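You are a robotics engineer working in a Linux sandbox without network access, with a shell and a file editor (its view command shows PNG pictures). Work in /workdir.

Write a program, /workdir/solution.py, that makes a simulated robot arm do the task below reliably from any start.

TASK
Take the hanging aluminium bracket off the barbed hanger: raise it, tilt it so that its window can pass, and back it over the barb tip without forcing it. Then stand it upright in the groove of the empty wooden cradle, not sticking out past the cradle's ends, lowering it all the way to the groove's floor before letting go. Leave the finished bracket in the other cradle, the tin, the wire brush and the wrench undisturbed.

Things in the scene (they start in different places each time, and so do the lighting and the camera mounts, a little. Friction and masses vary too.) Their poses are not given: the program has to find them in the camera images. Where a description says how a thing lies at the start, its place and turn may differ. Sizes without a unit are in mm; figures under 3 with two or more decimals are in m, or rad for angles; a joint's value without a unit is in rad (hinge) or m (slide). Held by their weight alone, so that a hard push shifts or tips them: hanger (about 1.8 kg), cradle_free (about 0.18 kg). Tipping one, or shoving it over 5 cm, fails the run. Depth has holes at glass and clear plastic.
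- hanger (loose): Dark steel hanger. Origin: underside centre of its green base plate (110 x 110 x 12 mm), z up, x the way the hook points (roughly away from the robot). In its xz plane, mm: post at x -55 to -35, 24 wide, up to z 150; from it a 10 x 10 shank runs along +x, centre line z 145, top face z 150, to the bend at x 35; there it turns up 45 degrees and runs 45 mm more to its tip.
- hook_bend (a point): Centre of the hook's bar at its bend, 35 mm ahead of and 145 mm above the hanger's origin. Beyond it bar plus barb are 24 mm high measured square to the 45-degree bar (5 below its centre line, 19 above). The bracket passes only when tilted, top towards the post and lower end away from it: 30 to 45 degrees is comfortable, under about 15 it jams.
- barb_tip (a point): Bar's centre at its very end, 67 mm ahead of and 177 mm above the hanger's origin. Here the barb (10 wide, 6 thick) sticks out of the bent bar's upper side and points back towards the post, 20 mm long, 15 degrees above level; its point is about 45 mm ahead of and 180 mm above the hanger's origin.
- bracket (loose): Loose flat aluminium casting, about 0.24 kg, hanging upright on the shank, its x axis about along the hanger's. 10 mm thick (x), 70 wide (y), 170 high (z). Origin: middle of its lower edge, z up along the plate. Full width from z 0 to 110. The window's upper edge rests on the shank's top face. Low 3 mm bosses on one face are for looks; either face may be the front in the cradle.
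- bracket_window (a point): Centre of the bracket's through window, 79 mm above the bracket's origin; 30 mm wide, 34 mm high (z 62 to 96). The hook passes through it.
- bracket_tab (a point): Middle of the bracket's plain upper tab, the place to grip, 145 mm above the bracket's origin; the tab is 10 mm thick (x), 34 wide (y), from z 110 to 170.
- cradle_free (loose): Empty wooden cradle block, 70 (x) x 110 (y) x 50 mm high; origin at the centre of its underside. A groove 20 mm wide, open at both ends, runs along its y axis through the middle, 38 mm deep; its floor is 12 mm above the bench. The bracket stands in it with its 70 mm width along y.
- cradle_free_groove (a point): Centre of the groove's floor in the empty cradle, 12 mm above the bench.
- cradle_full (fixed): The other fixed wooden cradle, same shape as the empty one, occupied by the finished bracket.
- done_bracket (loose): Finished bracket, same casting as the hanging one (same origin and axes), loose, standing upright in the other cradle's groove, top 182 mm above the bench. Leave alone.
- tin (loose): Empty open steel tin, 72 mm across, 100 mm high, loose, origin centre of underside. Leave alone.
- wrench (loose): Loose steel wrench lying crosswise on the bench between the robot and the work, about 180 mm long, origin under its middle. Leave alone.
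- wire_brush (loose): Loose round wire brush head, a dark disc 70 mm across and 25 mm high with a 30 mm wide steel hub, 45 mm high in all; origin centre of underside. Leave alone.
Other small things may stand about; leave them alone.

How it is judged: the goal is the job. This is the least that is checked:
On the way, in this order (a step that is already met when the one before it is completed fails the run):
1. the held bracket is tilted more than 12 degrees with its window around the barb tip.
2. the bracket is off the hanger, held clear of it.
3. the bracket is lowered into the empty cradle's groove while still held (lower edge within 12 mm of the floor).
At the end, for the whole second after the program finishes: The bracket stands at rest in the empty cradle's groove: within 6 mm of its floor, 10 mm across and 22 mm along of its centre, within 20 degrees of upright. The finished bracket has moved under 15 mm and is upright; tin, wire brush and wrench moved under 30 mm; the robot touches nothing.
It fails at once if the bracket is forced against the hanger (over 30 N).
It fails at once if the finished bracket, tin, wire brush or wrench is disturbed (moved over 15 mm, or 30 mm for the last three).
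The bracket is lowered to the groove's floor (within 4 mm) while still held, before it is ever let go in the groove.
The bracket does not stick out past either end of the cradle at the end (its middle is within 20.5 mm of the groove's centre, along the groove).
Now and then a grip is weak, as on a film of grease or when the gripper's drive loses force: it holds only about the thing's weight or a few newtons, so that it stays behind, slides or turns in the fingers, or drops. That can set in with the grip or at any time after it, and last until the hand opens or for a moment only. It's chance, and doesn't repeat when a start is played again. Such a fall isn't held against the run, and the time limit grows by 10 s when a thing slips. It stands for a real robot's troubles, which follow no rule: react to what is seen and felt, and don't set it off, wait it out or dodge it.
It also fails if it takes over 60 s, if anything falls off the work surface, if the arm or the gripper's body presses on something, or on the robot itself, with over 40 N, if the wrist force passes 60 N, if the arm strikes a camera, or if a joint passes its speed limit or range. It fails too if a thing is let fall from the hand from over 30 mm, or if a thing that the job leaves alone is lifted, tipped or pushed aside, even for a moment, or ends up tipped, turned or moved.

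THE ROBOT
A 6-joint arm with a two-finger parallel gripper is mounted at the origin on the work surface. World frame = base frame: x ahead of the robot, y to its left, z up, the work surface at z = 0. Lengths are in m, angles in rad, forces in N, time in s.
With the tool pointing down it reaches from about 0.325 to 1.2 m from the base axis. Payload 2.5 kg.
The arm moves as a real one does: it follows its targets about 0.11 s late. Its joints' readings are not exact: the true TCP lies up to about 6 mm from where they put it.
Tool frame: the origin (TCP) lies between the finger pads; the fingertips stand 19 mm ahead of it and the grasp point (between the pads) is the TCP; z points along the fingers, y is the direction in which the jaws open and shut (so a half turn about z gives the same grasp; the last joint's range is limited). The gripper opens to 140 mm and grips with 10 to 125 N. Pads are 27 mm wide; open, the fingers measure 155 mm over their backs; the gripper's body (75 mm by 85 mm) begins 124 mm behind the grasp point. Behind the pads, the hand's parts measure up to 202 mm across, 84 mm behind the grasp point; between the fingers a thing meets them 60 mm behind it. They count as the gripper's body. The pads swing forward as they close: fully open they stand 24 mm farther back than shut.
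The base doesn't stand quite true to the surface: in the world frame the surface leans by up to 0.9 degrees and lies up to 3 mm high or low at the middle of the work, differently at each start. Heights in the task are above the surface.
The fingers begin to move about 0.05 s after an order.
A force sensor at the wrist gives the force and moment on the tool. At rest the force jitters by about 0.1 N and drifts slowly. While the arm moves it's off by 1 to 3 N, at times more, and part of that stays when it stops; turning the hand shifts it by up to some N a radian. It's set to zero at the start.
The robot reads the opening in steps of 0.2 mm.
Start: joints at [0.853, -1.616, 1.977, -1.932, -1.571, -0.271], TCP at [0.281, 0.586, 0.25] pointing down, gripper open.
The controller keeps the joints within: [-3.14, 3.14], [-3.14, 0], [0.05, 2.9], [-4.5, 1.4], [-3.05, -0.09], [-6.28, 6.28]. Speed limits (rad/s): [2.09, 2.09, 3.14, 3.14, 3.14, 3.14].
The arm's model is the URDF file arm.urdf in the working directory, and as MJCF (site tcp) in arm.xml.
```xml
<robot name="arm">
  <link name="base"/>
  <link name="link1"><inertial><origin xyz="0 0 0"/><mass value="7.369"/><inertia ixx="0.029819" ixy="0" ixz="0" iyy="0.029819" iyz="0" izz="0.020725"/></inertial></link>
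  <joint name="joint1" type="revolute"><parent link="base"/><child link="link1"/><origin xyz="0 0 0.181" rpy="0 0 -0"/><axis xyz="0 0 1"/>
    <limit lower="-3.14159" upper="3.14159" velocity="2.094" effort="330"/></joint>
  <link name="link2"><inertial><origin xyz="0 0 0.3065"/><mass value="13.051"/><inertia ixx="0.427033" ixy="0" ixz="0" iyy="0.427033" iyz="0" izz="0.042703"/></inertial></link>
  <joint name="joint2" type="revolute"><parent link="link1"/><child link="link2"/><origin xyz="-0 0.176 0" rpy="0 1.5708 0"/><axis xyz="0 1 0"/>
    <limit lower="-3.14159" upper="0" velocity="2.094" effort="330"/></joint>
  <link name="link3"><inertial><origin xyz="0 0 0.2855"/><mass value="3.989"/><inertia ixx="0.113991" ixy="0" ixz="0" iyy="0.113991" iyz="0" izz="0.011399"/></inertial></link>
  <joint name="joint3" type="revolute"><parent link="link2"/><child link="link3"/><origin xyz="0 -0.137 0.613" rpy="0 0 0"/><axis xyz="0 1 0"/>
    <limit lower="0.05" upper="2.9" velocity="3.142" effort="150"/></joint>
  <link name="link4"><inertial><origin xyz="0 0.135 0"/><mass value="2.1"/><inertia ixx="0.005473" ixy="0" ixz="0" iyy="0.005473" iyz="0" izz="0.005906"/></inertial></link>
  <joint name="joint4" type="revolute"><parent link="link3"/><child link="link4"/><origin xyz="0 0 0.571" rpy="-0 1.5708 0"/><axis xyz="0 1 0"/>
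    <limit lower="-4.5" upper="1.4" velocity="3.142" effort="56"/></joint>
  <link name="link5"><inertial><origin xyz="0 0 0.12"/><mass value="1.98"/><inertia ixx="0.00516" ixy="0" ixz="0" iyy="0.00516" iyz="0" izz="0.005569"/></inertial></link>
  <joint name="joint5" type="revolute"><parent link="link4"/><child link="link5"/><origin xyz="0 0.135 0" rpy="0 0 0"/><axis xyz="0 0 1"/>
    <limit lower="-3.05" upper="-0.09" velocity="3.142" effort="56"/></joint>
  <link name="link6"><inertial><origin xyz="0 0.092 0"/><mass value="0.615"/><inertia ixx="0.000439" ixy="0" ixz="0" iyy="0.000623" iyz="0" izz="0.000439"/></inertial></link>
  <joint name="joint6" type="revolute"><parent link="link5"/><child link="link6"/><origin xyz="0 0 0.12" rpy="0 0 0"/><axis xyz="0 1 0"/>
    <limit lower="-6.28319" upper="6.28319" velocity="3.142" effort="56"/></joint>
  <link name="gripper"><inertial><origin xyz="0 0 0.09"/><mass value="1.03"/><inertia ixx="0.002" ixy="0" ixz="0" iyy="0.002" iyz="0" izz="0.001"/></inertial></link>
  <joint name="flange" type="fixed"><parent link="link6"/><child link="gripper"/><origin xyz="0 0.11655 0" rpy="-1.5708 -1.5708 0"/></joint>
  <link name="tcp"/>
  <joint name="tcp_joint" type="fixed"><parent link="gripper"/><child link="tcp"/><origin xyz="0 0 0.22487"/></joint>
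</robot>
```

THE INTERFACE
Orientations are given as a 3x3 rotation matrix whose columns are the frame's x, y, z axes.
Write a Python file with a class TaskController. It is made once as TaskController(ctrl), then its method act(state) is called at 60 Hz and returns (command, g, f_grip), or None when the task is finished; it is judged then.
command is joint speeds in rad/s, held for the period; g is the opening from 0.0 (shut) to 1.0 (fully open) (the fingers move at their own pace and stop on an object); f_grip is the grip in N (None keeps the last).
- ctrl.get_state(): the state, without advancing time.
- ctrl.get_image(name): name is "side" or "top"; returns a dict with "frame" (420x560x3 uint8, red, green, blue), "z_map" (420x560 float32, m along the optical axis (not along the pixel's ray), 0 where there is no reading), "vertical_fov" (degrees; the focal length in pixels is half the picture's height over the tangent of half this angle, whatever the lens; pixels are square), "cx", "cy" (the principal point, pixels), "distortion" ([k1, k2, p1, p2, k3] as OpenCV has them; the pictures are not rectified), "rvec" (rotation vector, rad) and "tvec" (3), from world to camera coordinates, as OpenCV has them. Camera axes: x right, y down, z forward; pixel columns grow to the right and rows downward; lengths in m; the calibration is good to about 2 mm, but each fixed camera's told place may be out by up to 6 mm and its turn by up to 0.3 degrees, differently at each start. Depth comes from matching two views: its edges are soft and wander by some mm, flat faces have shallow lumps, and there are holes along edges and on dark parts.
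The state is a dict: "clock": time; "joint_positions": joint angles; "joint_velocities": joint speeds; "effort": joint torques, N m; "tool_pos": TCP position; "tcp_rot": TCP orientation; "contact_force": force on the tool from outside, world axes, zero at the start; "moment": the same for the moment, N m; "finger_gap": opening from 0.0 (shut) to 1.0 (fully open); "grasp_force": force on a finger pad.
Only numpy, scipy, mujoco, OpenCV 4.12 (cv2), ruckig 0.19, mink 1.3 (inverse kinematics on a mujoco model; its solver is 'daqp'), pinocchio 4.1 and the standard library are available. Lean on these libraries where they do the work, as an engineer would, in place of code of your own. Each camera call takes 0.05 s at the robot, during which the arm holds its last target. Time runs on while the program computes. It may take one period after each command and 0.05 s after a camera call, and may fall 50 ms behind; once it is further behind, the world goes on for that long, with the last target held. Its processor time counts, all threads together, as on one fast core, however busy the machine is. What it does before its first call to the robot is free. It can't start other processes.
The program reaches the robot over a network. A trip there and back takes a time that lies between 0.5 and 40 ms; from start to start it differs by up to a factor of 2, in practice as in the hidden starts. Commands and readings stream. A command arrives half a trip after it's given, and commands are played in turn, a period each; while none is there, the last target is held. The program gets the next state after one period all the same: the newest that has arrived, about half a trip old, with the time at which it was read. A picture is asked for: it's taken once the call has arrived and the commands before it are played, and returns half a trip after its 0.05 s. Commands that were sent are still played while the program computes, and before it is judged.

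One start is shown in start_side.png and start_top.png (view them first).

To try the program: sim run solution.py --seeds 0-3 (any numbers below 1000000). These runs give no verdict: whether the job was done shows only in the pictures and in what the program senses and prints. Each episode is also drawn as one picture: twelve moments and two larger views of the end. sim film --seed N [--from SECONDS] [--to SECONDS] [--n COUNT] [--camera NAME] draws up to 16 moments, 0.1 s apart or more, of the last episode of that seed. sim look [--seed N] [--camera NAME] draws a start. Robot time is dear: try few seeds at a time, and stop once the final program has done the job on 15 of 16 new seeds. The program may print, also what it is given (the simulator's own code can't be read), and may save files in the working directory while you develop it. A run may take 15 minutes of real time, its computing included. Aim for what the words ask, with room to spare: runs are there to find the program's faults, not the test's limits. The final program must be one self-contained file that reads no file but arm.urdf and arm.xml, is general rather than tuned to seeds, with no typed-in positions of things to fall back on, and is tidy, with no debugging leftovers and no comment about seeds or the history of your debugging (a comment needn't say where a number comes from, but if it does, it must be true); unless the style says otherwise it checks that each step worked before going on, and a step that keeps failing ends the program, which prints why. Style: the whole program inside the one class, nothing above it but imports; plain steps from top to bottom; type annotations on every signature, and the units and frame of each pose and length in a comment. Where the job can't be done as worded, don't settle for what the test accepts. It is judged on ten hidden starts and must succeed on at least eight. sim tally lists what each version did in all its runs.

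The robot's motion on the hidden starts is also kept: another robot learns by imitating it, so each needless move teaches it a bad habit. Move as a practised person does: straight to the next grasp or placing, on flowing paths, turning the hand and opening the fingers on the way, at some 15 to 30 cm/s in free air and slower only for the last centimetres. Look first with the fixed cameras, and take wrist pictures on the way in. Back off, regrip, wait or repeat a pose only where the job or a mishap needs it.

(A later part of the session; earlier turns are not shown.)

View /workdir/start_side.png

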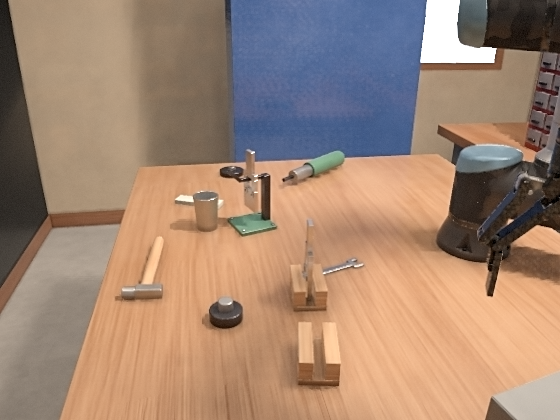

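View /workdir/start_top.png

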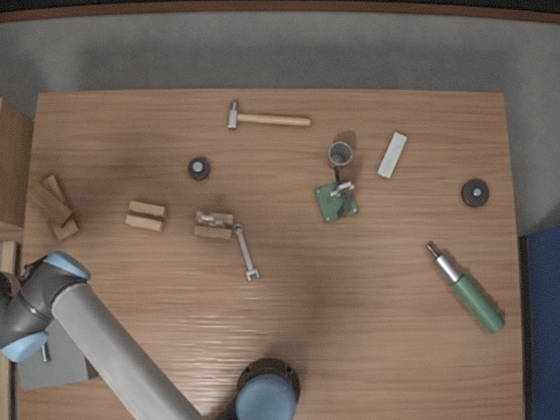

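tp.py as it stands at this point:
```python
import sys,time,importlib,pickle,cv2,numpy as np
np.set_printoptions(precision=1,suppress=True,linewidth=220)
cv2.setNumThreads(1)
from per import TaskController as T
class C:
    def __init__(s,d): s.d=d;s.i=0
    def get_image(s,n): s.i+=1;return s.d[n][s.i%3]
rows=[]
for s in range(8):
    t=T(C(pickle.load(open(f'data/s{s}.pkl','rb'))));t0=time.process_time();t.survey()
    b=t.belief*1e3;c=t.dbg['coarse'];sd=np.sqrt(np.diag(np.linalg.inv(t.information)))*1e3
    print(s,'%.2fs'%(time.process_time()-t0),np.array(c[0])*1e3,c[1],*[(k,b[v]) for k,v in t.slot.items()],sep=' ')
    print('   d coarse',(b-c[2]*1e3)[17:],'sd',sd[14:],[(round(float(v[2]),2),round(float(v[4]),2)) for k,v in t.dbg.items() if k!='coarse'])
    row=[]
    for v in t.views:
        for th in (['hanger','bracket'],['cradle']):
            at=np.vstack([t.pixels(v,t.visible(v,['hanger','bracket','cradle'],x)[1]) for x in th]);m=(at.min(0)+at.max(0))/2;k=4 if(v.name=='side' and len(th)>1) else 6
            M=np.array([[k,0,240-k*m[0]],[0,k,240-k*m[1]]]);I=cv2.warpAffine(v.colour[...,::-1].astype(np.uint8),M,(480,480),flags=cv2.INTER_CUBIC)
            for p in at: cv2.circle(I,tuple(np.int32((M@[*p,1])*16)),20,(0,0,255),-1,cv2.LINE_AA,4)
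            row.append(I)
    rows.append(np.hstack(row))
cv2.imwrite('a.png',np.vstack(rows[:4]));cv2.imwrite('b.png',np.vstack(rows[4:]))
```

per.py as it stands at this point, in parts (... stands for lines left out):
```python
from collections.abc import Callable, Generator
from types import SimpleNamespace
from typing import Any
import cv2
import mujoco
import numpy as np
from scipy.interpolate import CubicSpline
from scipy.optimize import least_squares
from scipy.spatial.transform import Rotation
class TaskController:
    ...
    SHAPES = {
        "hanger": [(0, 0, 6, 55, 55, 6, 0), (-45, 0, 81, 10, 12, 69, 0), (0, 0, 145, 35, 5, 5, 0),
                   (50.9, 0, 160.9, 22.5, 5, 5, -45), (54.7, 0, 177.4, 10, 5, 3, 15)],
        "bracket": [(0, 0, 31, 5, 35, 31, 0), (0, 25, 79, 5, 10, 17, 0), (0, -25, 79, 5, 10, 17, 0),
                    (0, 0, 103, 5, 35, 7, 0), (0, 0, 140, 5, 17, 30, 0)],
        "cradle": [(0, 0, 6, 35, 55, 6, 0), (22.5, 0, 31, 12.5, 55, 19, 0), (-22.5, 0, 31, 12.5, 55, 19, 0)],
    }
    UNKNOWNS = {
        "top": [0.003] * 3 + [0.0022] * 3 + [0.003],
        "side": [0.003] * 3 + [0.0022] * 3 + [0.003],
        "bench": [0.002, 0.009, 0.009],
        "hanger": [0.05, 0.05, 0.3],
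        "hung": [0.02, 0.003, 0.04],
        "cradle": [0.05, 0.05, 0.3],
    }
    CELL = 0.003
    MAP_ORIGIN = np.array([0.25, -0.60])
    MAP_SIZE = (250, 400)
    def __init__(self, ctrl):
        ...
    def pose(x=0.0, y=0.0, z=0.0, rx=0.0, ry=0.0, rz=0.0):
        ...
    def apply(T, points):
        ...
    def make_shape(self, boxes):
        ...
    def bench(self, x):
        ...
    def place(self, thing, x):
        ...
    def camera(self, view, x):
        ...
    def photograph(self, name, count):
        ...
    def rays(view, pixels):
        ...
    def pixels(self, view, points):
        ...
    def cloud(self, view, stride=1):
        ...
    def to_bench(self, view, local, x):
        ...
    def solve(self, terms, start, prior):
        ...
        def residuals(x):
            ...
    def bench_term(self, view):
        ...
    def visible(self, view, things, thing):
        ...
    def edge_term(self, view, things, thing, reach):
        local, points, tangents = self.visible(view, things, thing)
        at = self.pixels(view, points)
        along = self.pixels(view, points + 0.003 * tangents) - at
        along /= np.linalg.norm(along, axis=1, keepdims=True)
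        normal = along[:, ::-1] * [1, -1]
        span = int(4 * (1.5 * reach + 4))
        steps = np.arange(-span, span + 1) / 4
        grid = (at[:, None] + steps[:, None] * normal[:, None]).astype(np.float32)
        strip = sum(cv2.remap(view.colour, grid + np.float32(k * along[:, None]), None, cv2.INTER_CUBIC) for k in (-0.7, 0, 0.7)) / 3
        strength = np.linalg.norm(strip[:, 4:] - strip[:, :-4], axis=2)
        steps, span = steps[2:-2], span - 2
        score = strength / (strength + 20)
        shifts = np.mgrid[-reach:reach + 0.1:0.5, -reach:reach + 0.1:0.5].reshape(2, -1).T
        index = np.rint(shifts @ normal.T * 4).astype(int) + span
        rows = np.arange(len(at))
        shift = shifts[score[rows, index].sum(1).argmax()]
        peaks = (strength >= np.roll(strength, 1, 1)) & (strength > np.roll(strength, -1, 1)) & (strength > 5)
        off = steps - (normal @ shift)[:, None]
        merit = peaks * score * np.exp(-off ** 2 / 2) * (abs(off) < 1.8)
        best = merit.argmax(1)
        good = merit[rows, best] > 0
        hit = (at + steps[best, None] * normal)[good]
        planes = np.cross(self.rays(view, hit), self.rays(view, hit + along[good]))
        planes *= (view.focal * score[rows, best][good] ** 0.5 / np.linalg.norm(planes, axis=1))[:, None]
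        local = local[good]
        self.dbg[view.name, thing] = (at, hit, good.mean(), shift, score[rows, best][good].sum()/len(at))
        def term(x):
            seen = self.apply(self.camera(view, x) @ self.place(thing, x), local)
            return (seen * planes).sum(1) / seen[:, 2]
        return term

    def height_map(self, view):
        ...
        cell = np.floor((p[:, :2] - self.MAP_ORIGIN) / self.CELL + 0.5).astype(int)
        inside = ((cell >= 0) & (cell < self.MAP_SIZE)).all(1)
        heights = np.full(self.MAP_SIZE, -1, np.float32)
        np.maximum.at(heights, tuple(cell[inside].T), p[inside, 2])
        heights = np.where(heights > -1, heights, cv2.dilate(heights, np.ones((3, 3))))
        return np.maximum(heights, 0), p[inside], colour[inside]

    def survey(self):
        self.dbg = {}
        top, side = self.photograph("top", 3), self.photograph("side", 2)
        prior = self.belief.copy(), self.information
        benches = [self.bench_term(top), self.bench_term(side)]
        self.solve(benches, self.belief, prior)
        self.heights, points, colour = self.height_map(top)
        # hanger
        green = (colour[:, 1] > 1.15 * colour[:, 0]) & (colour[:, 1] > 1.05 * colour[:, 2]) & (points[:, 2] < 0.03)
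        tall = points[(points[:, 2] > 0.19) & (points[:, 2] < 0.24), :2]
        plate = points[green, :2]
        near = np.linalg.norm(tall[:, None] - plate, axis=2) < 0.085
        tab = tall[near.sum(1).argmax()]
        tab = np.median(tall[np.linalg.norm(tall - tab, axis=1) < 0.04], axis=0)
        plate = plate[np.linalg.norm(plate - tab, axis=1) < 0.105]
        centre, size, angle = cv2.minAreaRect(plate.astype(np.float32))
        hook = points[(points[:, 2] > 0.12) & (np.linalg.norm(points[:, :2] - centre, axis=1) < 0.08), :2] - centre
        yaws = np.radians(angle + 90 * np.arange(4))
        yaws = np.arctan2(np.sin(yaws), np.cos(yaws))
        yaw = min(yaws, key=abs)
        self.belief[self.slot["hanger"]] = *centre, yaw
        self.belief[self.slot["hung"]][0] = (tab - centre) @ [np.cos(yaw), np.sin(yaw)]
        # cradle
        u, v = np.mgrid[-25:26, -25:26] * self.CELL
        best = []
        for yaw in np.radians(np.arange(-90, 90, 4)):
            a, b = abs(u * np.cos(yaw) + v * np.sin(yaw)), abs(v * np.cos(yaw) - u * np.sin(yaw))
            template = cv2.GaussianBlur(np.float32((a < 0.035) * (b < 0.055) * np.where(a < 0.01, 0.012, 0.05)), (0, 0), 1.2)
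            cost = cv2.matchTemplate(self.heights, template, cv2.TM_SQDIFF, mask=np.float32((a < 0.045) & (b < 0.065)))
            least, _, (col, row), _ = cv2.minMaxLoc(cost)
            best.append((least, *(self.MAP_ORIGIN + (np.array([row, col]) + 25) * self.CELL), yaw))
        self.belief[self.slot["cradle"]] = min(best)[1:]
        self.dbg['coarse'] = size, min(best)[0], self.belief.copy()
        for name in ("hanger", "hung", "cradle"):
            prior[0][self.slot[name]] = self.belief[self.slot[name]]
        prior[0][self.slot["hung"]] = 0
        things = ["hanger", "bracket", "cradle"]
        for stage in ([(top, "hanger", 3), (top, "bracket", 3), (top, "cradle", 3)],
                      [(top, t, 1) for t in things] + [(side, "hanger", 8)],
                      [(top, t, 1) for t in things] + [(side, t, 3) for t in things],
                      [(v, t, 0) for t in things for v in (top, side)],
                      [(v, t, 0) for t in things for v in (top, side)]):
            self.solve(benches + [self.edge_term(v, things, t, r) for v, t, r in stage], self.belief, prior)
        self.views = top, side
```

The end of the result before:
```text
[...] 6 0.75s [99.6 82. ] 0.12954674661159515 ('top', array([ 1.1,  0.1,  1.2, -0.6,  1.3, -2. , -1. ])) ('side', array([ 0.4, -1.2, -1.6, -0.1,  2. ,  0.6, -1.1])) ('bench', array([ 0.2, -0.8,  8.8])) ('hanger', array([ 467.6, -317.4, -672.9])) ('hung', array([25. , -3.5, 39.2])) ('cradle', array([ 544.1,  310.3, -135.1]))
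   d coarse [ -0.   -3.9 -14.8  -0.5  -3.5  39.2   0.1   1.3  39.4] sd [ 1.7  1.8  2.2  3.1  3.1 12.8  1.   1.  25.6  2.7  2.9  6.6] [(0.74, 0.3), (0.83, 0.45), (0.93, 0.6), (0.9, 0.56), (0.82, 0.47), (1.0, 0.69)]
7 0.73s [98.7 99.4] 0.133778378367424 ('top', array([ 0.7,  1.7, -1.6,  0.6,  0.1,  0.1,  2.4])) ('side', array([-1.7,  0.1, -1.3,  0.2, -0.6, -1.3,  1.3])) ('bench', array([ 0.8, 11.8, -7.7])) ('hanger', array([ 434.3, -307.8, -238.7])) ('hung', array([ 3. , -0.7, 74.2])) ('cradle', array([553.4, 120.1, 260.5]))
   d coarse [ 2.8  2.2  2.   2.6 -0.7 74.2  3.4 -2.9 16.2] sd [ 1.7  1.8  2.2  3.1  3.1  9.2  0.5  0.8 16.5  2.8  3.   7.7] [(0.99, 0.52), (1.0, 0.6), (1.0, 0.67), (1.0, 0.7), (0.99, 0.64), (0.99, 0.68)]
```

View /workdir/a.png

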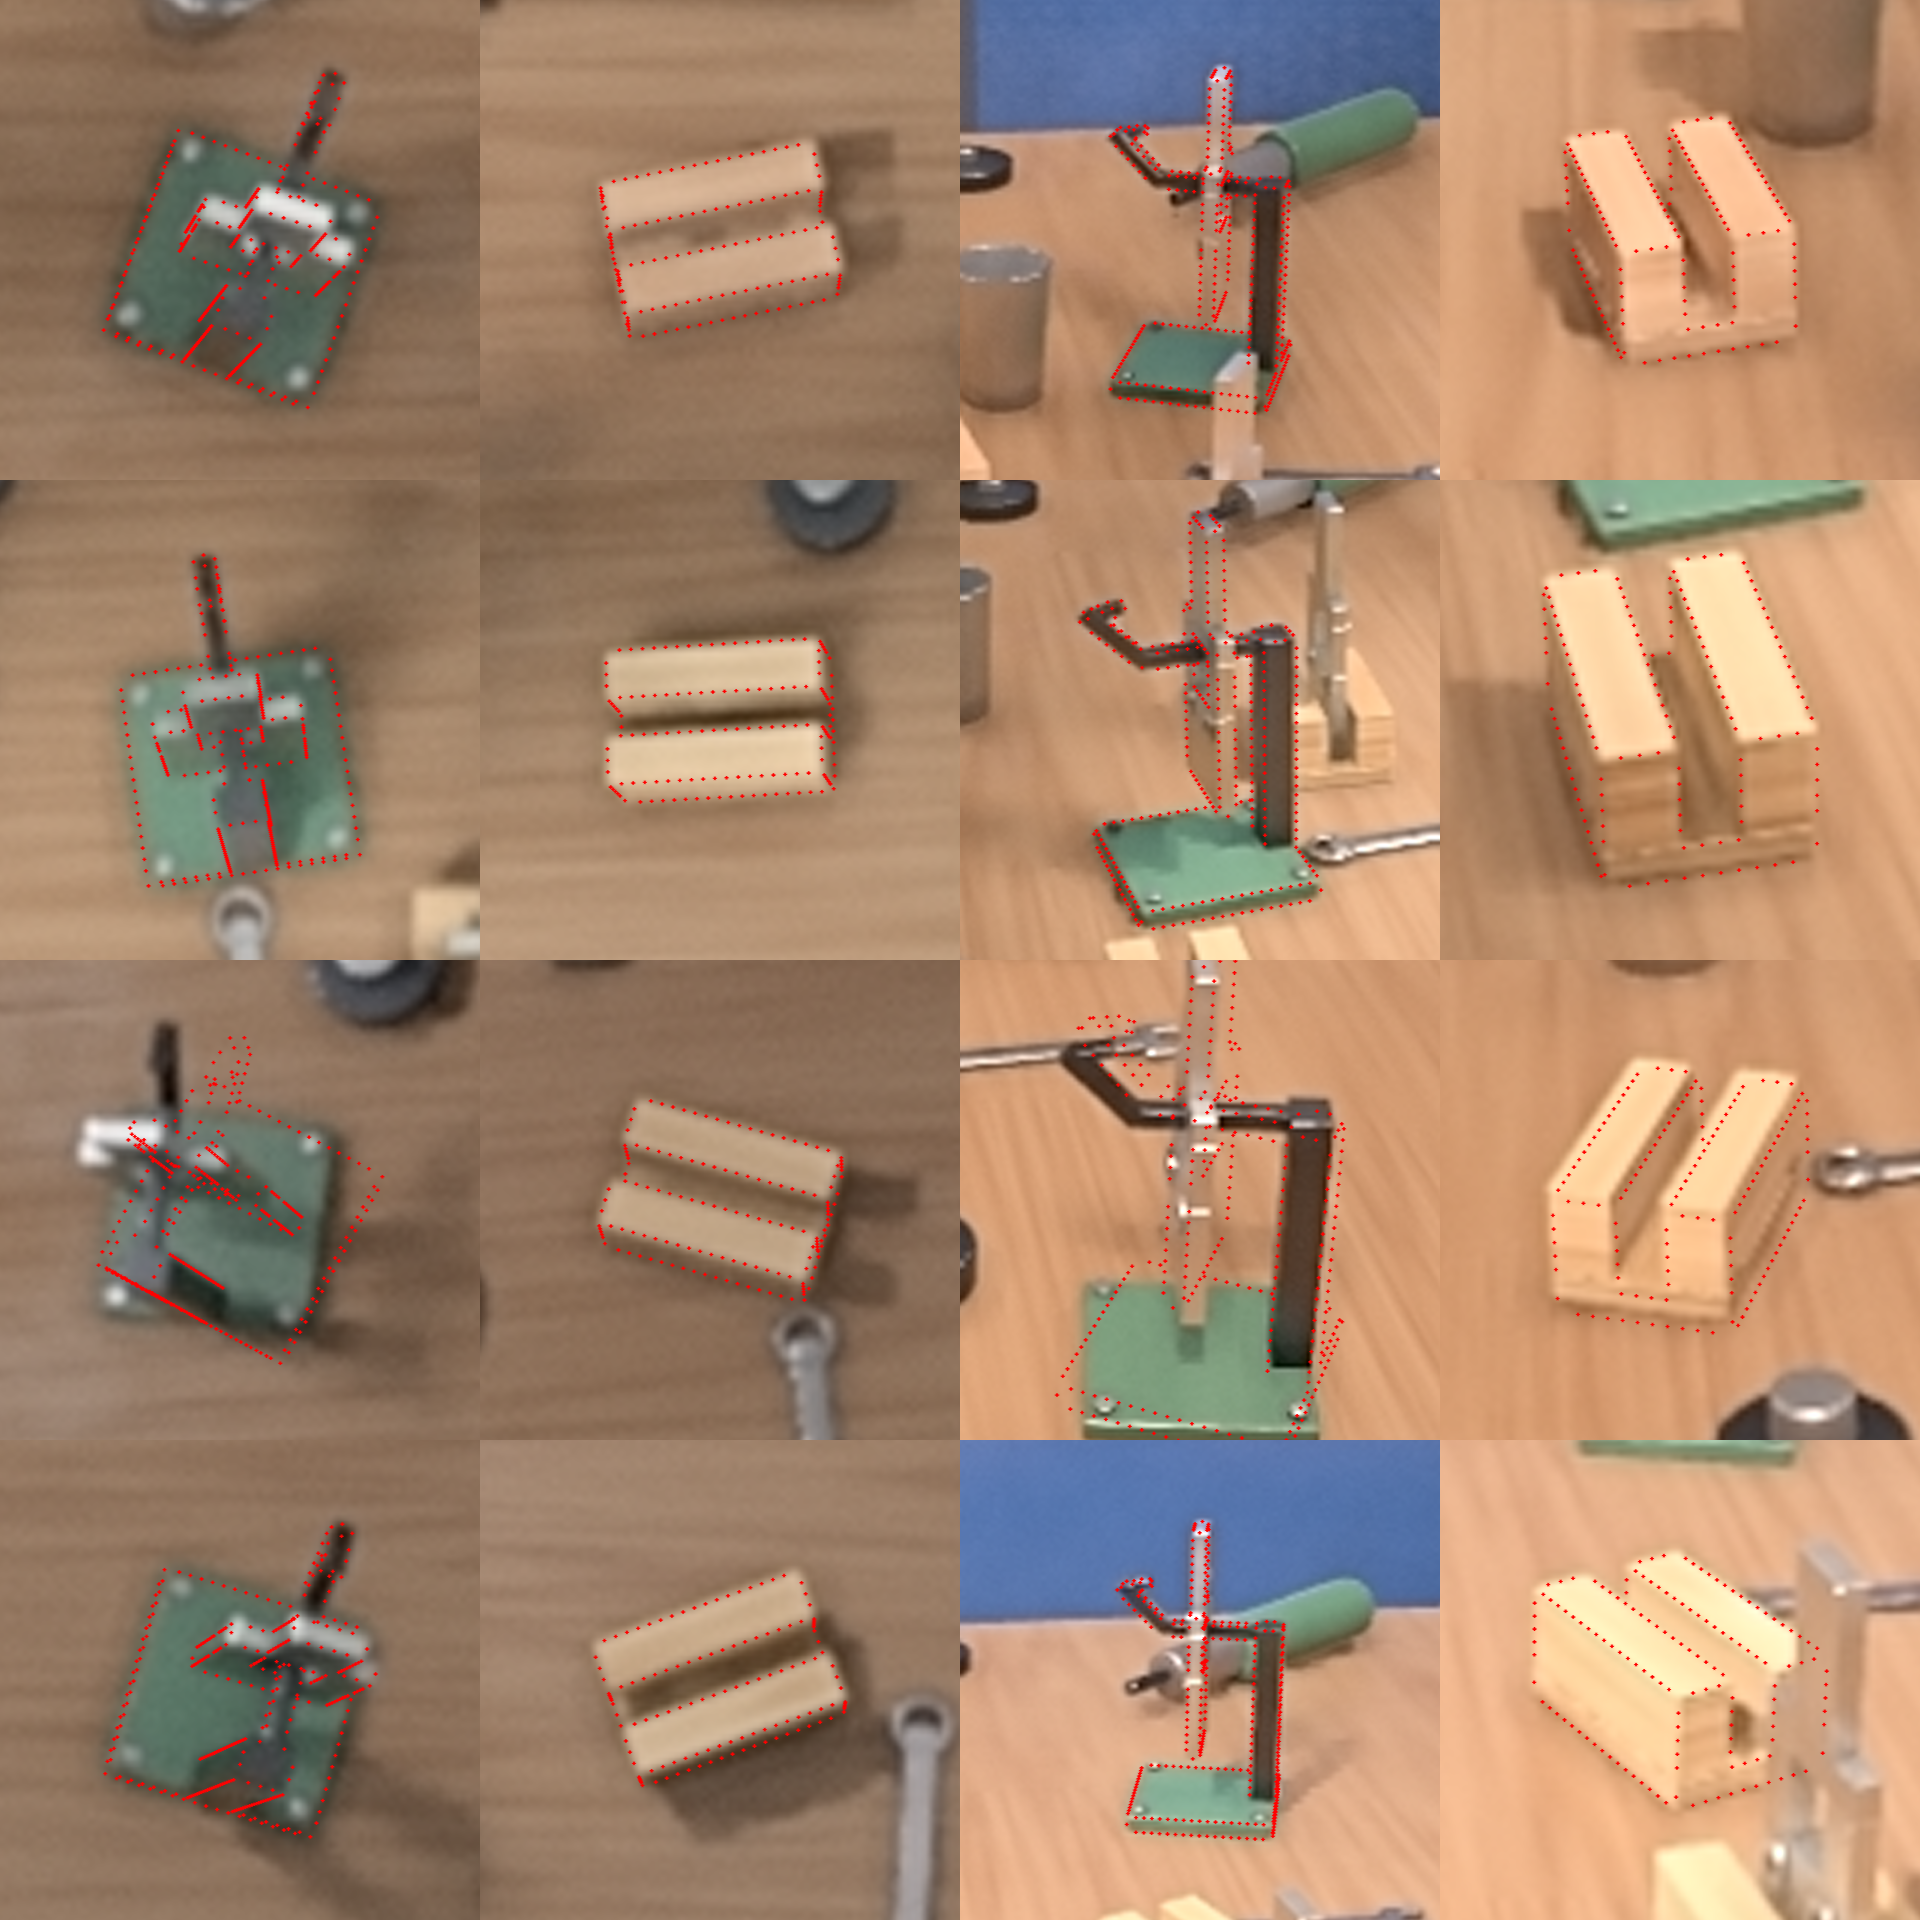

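```bash
cd /workdir; python - <<'E'
s=open('per.py').read()
a=s.index("        # hanger\n");b=s.index("        self.dbg['coarse']")
s=s[:a]+'''        xy = self.MAP_ORIGIN + np.moveaxis(np.indices(self.MAP_SIZE), 0, -1) * self.CELL
        at = self.pixels(top, self.apply(self.bench(self.belief), np.dstack([xy, np.full(self.MAP_SIZE, 0.012)])[::3, ::3].reshape(-1, 3)))
        at = at.reshape(*xy[::3, ::3].shape).astype(np.float32)
        at = cv2.warpAffine(at, np.array([[3.0, 0, 0], [0, 3, 0]]), self.MAP_SIZE[::-1], borderMode=cv2.BORDER_REPLICATE)
        red, green, blue = np.moveaxis(cv2.remap(top.colour, at, None, cv2.INTER_LINEAR), -1, 0)
        paint = np.float32(np.where((green > 1.12 * red) & (green > 1.03 * blue), 1, np.where(red > 1.2 * blue, 0, 0.4)))
        *hanger, hcost = self.match(paint, lambda a, b: (a < 0.055) * (b < 0.055), (0.067, 0.067), 45)
        *cradle, ccost = self.match(self.heights / 0.05, lambda a, b: (a < 0.035) * (b < 0.055) * np.where(a < 0.01, 0.24, 1), (0.045, 0.065), 90)
        self.belief[self.slot["hanger"]], self.belief[self.slot["cradle"]] = hanger, cradle
        tab = points[(points[:, 2] > 0.19) & (np.linalg.norm(points[:, :2] - hanger[:2], axis=1) < 0.06), :2]
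        self.belief[self.slot["hung"]][0] = (np.median(tab, axis=0) - hanger[:2]) @ [np.cos(hanger[2]), np.sin(hanger[2])]
'''+s[b:]
s=s.replace("size, min(best)[0], self","hcost, ccost, self")
s=s.replace("    def survey(",'''    def match(self, picture, pattern, half, turn):
        u, v = np.mgrid[-32:33, -32:33] * self.CELL
        found = []
        for yaw in np.radians(np.arange(-turn, turn, 5)):
            a, b = abs(u * np.cos(yaw) + v * np.sin(yaw)), abs(v * np.cos(yaw) - u * np.sin(yaw))
            mask = np.float32((a < half[0]) & (b < half[1]))
            template = cv2.GaussianBlur(np.float32(pattern(a, b)), (0, 0), 1.2) * mask
            cost = cv2.filter2D(picture ** 2, -1, mask) - 2 * cv2.filter2D(picture, -1, template)
            least, _, (col, row), _ = cv2.minMaxLoc(cost)
            found.append((*(self.MAP_ORIGIN + np.array([row, col]) * self.CELL), yaw, 1 + least / (template ** 2).sum()))
        return min(found, key=lambda f: f[3])

    def survey(''')
s=s.replace("""        along /= np.linalg.norm(along, axis=1, keepdims=True)
""","""        length = np.linalg.norm(along, axis=1, keepdims=True)
        along /= length
""").replace("score = strength / (strength + 20)","score = strength / (strength + 20) * length / length.max()")
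open('per.py','w').write(s)
E
OMP_NUM_THREADS=1 OPENBLAS_NUM_THREADS=1 python tp.py
```

View /workdir/b.png

```text
0 1.01s 242.63858 0.16006082 ('top', array([-0.9, -1.5, -2.6,  1.3, -0.8,  0.4,  0.7])) ('side', array([ 0.8,  1.3,  1.7, -1.1,  0.3, -0.5,  0.9])) ('bench', array([0.5, 9. , 4.3])) ('hanger', array([ 463.4, -198.4, -386.8])) ('hung', array([-6.5,  0.2, 40.3])) ('cradle', array([681. , -24.4, 184.8]))
   d coarse [ -5.6  -0.4 -37.7   3.    0.2  40.3  -4.   -0.4  10.2] sd [ 1.7  1.8  2.2  3.   3.1 10.6  0.6  1.  20.   2.9  3.1  8.4] [(1.0, 0.33), (0.96, 0.27), (1.0, 0.54), (0.96, 0.56), (0.93, 0.4), (1.0, 0.48)]
1 0.98s 154.07478 0.14530689 ('top', array([-2.2,  1.6,  0.1, -0.8, -3.4,  0. , -0.4])) ('side', array([-1.8,  1.5,  2.8,  0.9, -0.4, -0.9, -2. ])) ('bench', array([-1.3, -0.5, 13.2])) ('hanger', array([531.5,  52.2, 112.8])) ('hung', array([ -5.7,  -0.1, -21.8])) ('cradle', array([576. , 255.7,  20.4]))
   d coarse [  5.5  -4.8  25.5   1.1  -0.1 -21.8   2.   -2.3 -66.9] sd [ 1.7  1.8  2.2  3.   3.   9.7  0.6  1.  16.4  2.8  2.9  7.6] [(0.97, 0.33), (0.98, 0.26), (0.97, 0.56), (1.0, 0.6), (0.97, 0.45), (1.0, 0.48)]
2 0.98s 195.77586 0.1365478 ('top', array([ 0.2, -0.5, -1.1,  0.3, -0.7,  0.6,  0.7])) ('side', array([ 0.2,  3. ,  1.1, -1.6, -0.4,  0.1, -0.7])) ('bench', array([-0.9, 10.9, -6.4])) ('hanger', array([ 508.5,  322. , -192.7])) ('hung', array([ 7.6,  0.3, 66.8])) ('cradle', array([ 673.6,   51.7, -353.5]))
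   d coarse [ -2.5   1.  -18.1  -0.8   0.3  66.8   0.6   0.7  -4.4] sd [ 1.6  1.7  2.1  2.8  2.8  8.8  0.4  1.1 14.6  3.   2.9  8.7] [(0.98, 0.41), (0.99, 0.3), (1.0, 0.56), (1.0, 0.61), (0.99, 0.39), (0.99, 0.5)]
3 0.99s 159.49649 0.07664853 ('top', array([ 1.7, -1.1, -2.6,  0.3,  0.8,  1.2,  3.2])) ('side', array([ 0.9,  0.8, -1.4,  0. , -1. ,  1.1,  2.2])) ('bench', array([  1.2,   0.2, -12.2])) ('hanger', array([ 403. , -291.7, -281. ])) ('hung', array([ 8.9, -0.1, 29.3])) ('cradle', array([478.1,  32.5, 374.2]))
   d coarse [ -3.    2.3 -19.2   4.2  -0.1  29.3  -2.9   2.5  25.1] sd [ 1.7  1.8  2.2  3.1  3.2 11.4  0.6  1.2 19.4  2.9  3.1 10.3] [(1.0, 0.36), (0.96, 0.28), (1.0, 0.63), (1.0, 0.61), (0.99, 0.52), (0.96, 0.48)]
4 0.96s 182.12128 0.091074824 ('top', array([-0.5,  1.7, -2.9, -1.4, -0. , -0.7,  2.9])) ('side', array([-2.4,  1.8,  0.6, -1.4, -0.6, -0.3,  1.6])) ('bench', array([ 0.2, -1.5,  9.7])) ('hanger', array([ 519.5,  181.2, -314.7])) ('hung', array([10.7,  0.1, 65.2])) ('cradle', array([ 538.4,  -91.7, -269.4]))
   d coarse [ 2.5  1.2 34.4  2.   0.1 65.2  6.4  1.3 -7.6] sd [ 1.7  1.8  2.2  2.9  2.9  9.8  0.4  1.2 14.5  3.   3.1 10.2] [(0.99, 0.33), (0.94, 0.27), (0.93, 0.54), (1.0, 0.62), (1.0, 0.52), (0.93, 0.4)]
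5 1.01s 141.1721 0.099086225 ('top', array([ 1. ,  0.7,  0.6, -1. ,  0.7,  0.3, -0.4])) ('side', array([-0.5,  0.3, -1.1, -0.9, -0.6,  0.1,  2.3])) ('bench', array([-0.2, 14. ,  0.4])) ('hanger', array([ 549.4,   61.2, -109.2])) ('hung', array([-7.5, -0.4, 45.7])) ('cradle', array([ 556.5, -306.5, -212.3]))
   d coarse [ -0.6   4.2 -22.    6.6  -0.4  45.7   0.5   2.5 -37.7] sd [ 1.7  1.8  2.2  2.9  3.   9.7  0.5  1.  17.4  3.1  3.2 10.7] [(1.0, 0.36), (1.0, 0.27), (1.0, 0.54), (0.97, 0.65), (0.95, 0.42), (1.0, 0.4)]
6 0.99s 229.43765 0.09813517 ('top', array([ 0.5, -0.2,  0.7, -0.7,  1.7, -1.7, -1.3])) ('side', array([ 0.5, -0.9, -0.8, -1.1,  1.6,  0.6,  1.1])) ('bench', array([ 0.2, -0.3,  8.6])) ('hanger', array([ 475.3, -327.3,  -87.3])) ('hung', array([ 10.9,   1.7, -28.2])) ('cradle', array([ 543.6,  309.5, -135.8]))
   d coarse [ -2.7  -0.3  -0.    0.6   1.7 -28.2  -0.4   0.5  38.7] sd [ 1.7  1.8  2.2  3.1  3.1 12.2  0.6  1.2 19.2  2.7  2.9  7.6] [(1.0, 0.36), (0.96, 0.26), (0.96, 0.5), (1.0, 0.64), (1.0, 0.53), (1.0, 0.48)]
7 1.00s 202.52562 0.105670035 ('top', array([ 0.8,  1.5, -1.7,  0.4,  0.1, -0.2,  2.4])) ('side', array([-1.5,  0. , -1.4,  0.1, -0.3, -0.7,  1.1])) ('bench', array([ 0.8, 11.7, -7.8])) ('hanger', array([ 434.8, -307.9, -239.4])) ('hung', array([ 2.1, -0.4, 40.3])) ('cradle', array([553.7, 120.2, 259.1]))
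   d coarse [ 1.8  1.1 22.4  2.9 -0.4 40.3  3.7 -2.8 -2.7] sd [ 1.7  1.8  2.2  3.1  3.1 11.1  0.6  1.1 18.9  2.8  3.   8.5] [(0.99, 0.37), (0.99, 0.28), (1.0, 0.58), (1.0, 0.58), (1.0, 0.47), (1.0, 0.51)]
```

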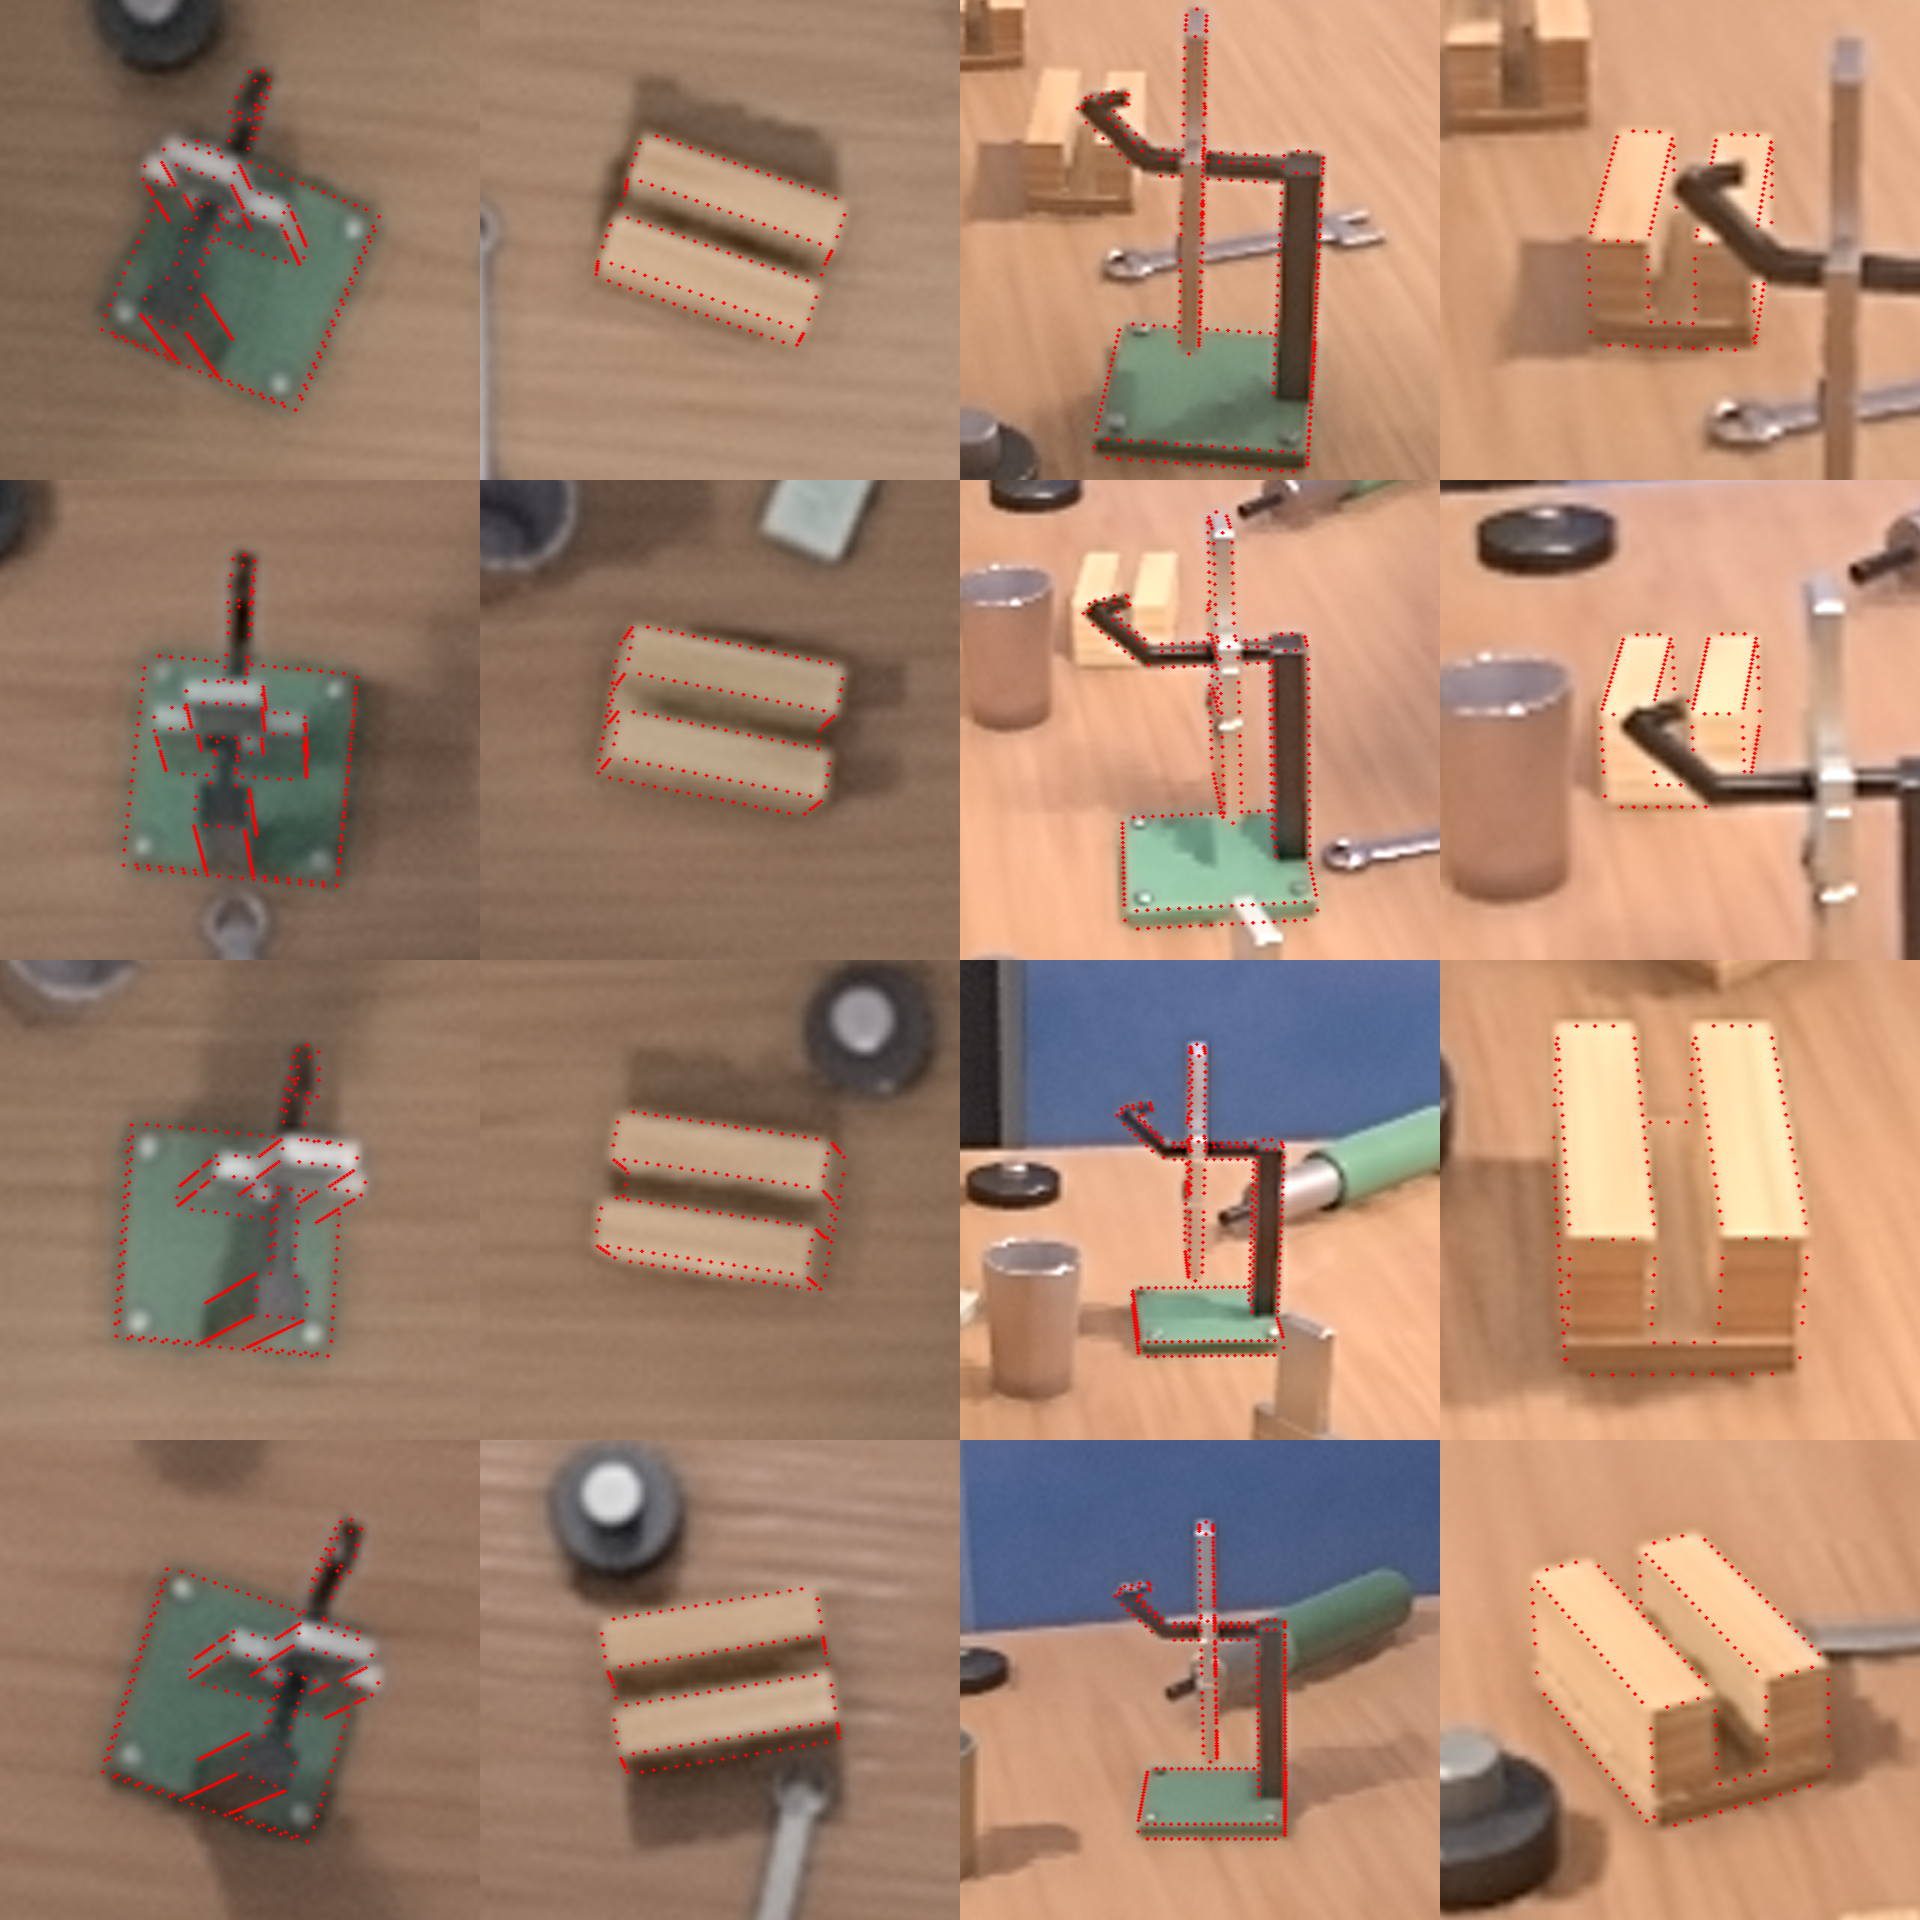

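```bash
cd /workdir; cat > m1.py <<'E'
import pickle,time
import cv2, mujoco, numpy as np
from scipy.interpolate import CubicSpline
from scipy.ndimage import uniform_filter1d
from scipy.spatial.transform import Rotation
import sys; sys.path.insert(0,'/workdir')
import per
class TaskController(per.TaskController):
    UNKNOWNS=dict(per.TaskController.UNKNOWNS, joints=[0.002]*6, grip=[0.0005,0.01,0.01,0.02,0.005,0.005])
    SHAPES=dict(per.TaskController.SHAPES, fingers=[(8.75,0,13.5,3.75,13.5,32.5,0),(-8.75,0,13.5,3.75,13.5,32.5,0)])
    def __init__(s,ctrl):
        super().__init__(ctrl)
        s.model=mujoco.MjModel.from_xml_path('arm.xml');s.data=mujoco.MjData(s.model)
        s.held=False;s.g=1.;s.f=60.;s.log=[];s.pics=[];s.tag='';s.steps=s.job();s.q=None
    def fk(s,q):
        s.data.qpos[:]=q;mujoco.mj_kinematics(s.model,s.data)
        T=np.eye(4);T[:3,:3]=s.data.site_xmat[0].reshape(3,3)@np.array([[0,1,0],[1,0,0],[0,0,-1]]);T[:3,3]=s.data.site_xpos[0];return T
    def place(s,thing,x):
        if thing=='fingers': return s.fk(s.state['joint_positions']+x[s.slot['joints']])
        if thing=='bracket' and s.held: return s.place('fingers',x)@s.grip(x)
        return super().place(thing,x)
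    def grip(s,x): return s.pose(*x[s.slot['grip']])@s.pose(z=-.148)
    def ik(s,T):
        q=s.q+s.belief[s.slot['joints']];J=np.zeros((6,6))
        for _ in range(2):
            H=s.fk(q);mujoco.mj_comPos(s.model,s.data);mujoco.mj_jacSite(s.model,s.data,J[:3],J[3:],0)
            q=q+np.linalg.solve(J,np.r_[T[:3,3]-H[:3,3],cv2.Rodrigues(T[:3,:3]@H[:3,:3].T)[0][:,0]])
        return q-s.belief[s.slot['joints']]
    def path(s,way):
        start=s.fk(s.q+s.belief[s.slot['joints']])
        poses=[start]+[w[0] for w in way];speeds=[way[0][1]]+[w[1] for w in way]
        k=np.array([np.r_[T[:3,3],0.15*Rotation.from_matrix(T[:3,:3]@start[:3,:3].T).as_rotvec()] for T in poses])
        u=np.r_[0,np.cumsum(np.linalg.norm(np.diff(k,axis=0),axis=1))]
        from scipy.interpolate import PchipInterpolator
        sp=PchipInterpolator(u,k);uu=np.linspace(0,u[-1],400);p=sp(uu);ds=np.linalg.norm(np.diff(p,axis=0),axis=1)
        v=np.interp(uu,u,speeds);v[0]=v[-1]=0
        for i in range(399): v[i+1]=min(v[i+1],np.sqrt(v[i]**2+1.2*ds[i]))
        for i in range(398,-1,-1): v[i]=min(v[i],np.sqrt(v[i+1]**2+1.2*ds[i]))
        t=np.r_[0,np.cumsum(2*ds/(v[1:]+v[:-1]))]
        p=uniform_filter1d(sp(np.interp(np.arange(-4,t[-1]*60+5)/60,t,uu)),9,axis=0,mode='nearest')
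        for x in p:
            T=s.pose(*x[:3],*x[3:]/.15);T[:3,:3]=T[:3,:3]@start[:3,:3];yield T
    def move(s,way,stop=lambda:False):
        for T in s.path(way):
            if stop(): return True
            yield s.ik(T)
        return False
    def wait(s,t):
        for _ in range(int(t*60)): yield s.q
    def act(s,state):
        s.state=state
        if s.q is None: s.q=np.array(state['joint_positions'])
        q=next(s.steps,None)
        if q is None:
            n='data/r_%d.pkl'%time.time_ns();pickle.dump((s.log,s.pics),open(n,'wb'));print(n);return None
        v=(q-s.q)*60;s.q=q;s.log.append((s.tag,state,q,s.g));return v,s.g,s.f
    def look(s,things):
        v=s.photograph('side',1);top=s.photograph('top',1)
        s.pics.append((s.tag,v,top,s.state,s.belief.copy(),s.information.copy()))
        prior=s.belief.copy(),s.information
        def tie(x):
            p=s.apply(np.linalg.inv(s.place('hanger',x))@s.place('bracket',x),np.array([0,0,.096]))
            return np.array([(p[1]-x[s.slot['hung']][1])/.01,(p[2]-.15)/.01]).repeat(100)
        for r in (6,1,0):
            s.solve([s.edge_term(v,things,t,r if t in('bracket','fingers') else 0) for t in things]+[tie]*(s.tag=='grip'),s.belief,prior)
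        print(s.tag,'shift',[s.dbg['side',t][2:] for t in things],'dhand',1e3*(s.place('fingers',s.belief)-s.place('fingers',prior[0]))[:3,3],'grip',1e3*s.belief[s.slot['grip']])
    def job(s):
        np.set_printoptions(precision=1,suppress=True,linewidth=220)
        s.survey();P=s.pose
        H=s.place('hanger',s.belief);a,b,_=s.belief[s.slot['hung']]
        G=H@P(a,b,.054+.148);s.g=.044/.14;s.tag='reach'
        st=s.fk(s.q);mid=G.copy();mid[:3,3]=.25*st[:3,3]+.75*G[:3,3];mid[2,3]=.31
        yield from s.move([(mid,.3),(G@P(z=.055),.15),(G,.06)])
        yield from s.wait(.2)
        s.pics.append(('pre',s.photograph('side',1),None,s.state,s.belief.copy(),s.information.copy()))
        s.tag='grip';s.g=0
        yield from s.wait(.8)
        s.held=True
        s.look(['hanger','bracket','fingers'])
        H=s.place('hanger',s.belief);Gi=np.linalg.inv(s.grip(s.belief))
        x0=s.apply(np.linalg.inv(H)@s.place('bracket',s.belief),np.array([0,0,.079]));print('window',x0*1e3,'hung',a*1e3)
        W=lambda x,z,t:H@P(x/1e3,0,z/1e3,ry=-np.radians(t))@P(z=-.079)@Gi
        s.tag='unhook';f0=s.state['contact_force']
        bad=yield from s.move([(W(x0[0]*1e3+1,142,0),.05),(W(25,148,18),.08),(W(37,156,33),.07),(W(48,168,40),.05),(W(60,180,40),.05),(W(80,200,40),.1)],lambda:np.linalg.norm(s.state['contact_force']-f0)>12)
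        if bad: print('bump');return
        C=s.place('cradle',s.belief);s.tag='carry'
        up=H@P(.11,0,.23)@Gi
        yield from s.move([(up,.25),(C@P(z=.23)@Gi,.3),(C@P(z=.07)@Gi,.2)])
        yield from s.wait(.2);s.tag='hover'
        s.look(['cradle','bracket','fingers'])
        C=s.place('cradle',s.belief);Gi=np.linalg.inv(s.grip(s.belief));s.tag='lower';f0=s.state['contact_force']
        yield from s.move([(C@P(z=.058)@Gi,.04),(C@P(z=.04)@Gi,.04),(C@P(z=.018)@Gi,.015),(C@P(z=.004)@Gi,.01)],lambda:s.state['contact_force'][2]-f0[2]>4)
        print('touch',1e3*(np.linalg.inv(C)@s.place('bracket',s.belief))[:3,3])
        s.tag='hold';yield from s.wait(.4)
        s.pics.append(('down',s.photograph('side',1),None,s.state,s.belief.copy(),s.information.copy()))
        s.tag='open';s.g=.04/.14
        yield from s.wait(.5)
        yield from s.move([(C@P(z=.09)@Gi,.2)])
E
sim run m1.py --seeds 0-2; ls pics
```

```text
seed 0: ran (17.78 s, 0.94 s of it while the program computed)
  peaks (forces smoothed over 0.04 s; joint_speed as a share of its limit): {'wrist_N': 13.75, 'joint_speed': 0.41}
  printed:
    grip shift [(np.float64(0.9464285714285714), array([0., 0.]), np.float64(0.566166776101338)), (np.float64(0.9897959183673469), array([0., 0.]), np.float64(0.4251414074396235)), (np.float64(0.9824561403508771), array([0., 0.]), np.float64(0.5445655463982622))] dhand [ 0.1  0.  -0. ] grip [-0.1 -0.5 -0.3 -3.   1.5 -0.1]
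    window [ -5.6   0.  132.9] hung -6.811717178123049
    hover shift [(np.float64(1.0), array([0., 0.]), np.float64(0.45371862911565863)), (np.float64(1.0), array([0., 0.]), np.float64(0.5062512147521298)), (np.float64(1.0), array([0., 0.]), np.float64(0.5909252005953111))] dhand [ 0.1  0.  -0.4] grip [ 0.  -1.7 -0.4  2.1  2.9 -0.2]
    touch [-0.3  0.1 11.8]
    data/r_1799213916487509931.pkl
seed 1: ran (16.85 s, 0.97 s of it while the program computed)
  peaks (forces smoothed over 0.04 s; joint_speed as a share of its limit): {'wrist_N': 13.01, 'joint_speed': 0.44}
  printed:
    grip shift [(np.float64(0.9905660377358491), array([0., 0.]), np.float64(0.5870853069749844)), (np.float64(0.9795918367346939), array([0., 0.]), np.float64(0.43767909923483844)), (np.float64(1.0), array([0., 0.]), np.float64(0.567176924412943))] dhand [-0.3  0.2 -0.1] grip [ 0.1 -1.4 -0.3 -5.3 -0.4 -0.4]
    window [ -6.4  -0.1 132.9] hung -4.96240471391678
    hover shift [(np.float64(0.9923664122137404), array([0., 0.]), np.float64(0.475061964089257)), (np.float64(0.9489795918367347), array([0., 0.]), np.float64(0.44317713460799213)), (np.float64(1.0), array([0., 0.]), np.float64(0.5566560601223719))] dhand [-0.5  1.   0. ] grip [-0.  -2.  -0.4 -8.4 -0.3 -1.7]
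    touch [-0.2  0.  12.2]
    data/r_1799213917058917800.pkl
seed 2: ran (16.3 s, 1.02 s of it while the program computed)
  peaks (forces smoothed over 0.04 s; joint_speed as a share of its limit): {'wrist_N': 11.31, 'joint_speed': 0.49}
  printed:
    grip shift [(np.float64(0.9907407407407407), array([0., 0.]), np.float64(0.6088900726081784)), (np.float64(1.0), array([0., 0.]), np.float64(0.49824267987676246)), (np.float64(1.0), array([0., 0.]), np.float64(0.5438331571048094))] dhand [ 0.2 -0.3 -0.5] grip [ 0.1 -0.8  0.8  1.6  2.1 -0.1]
    window [ 10.2  -0.3 133. ] hung 7.403022410396974
    hover shift [(np.float64(0.9772727272727273), array([0., 0.]), np.float64(0.4922286333310595)), (np.float64(0.9405940594059405), array([0., 0.]), np.float64(0.4502084495013177)), (np.float64(0.9833333333333333), array([0., 0.]), np.float64(0.5406225271350539))] dhand [0.3 1.5 0.5] grip [ 0.  -2.  -0.1 -5.4  3.5 -0.6]
    touch [-0.3 -0.  11.5]
    data/r_1799213914018331555.pkl
seed 0 drawn, picture: /workdir/pics/film_11_0.png
seed 1 drawn, picture: /workdir/pics/film_11_1.png
seed 2 drawn, picture: /workdir/pics/film_11_2.png
3 run
film_11_0.png
film_11_1.png
film_11_2.png
```

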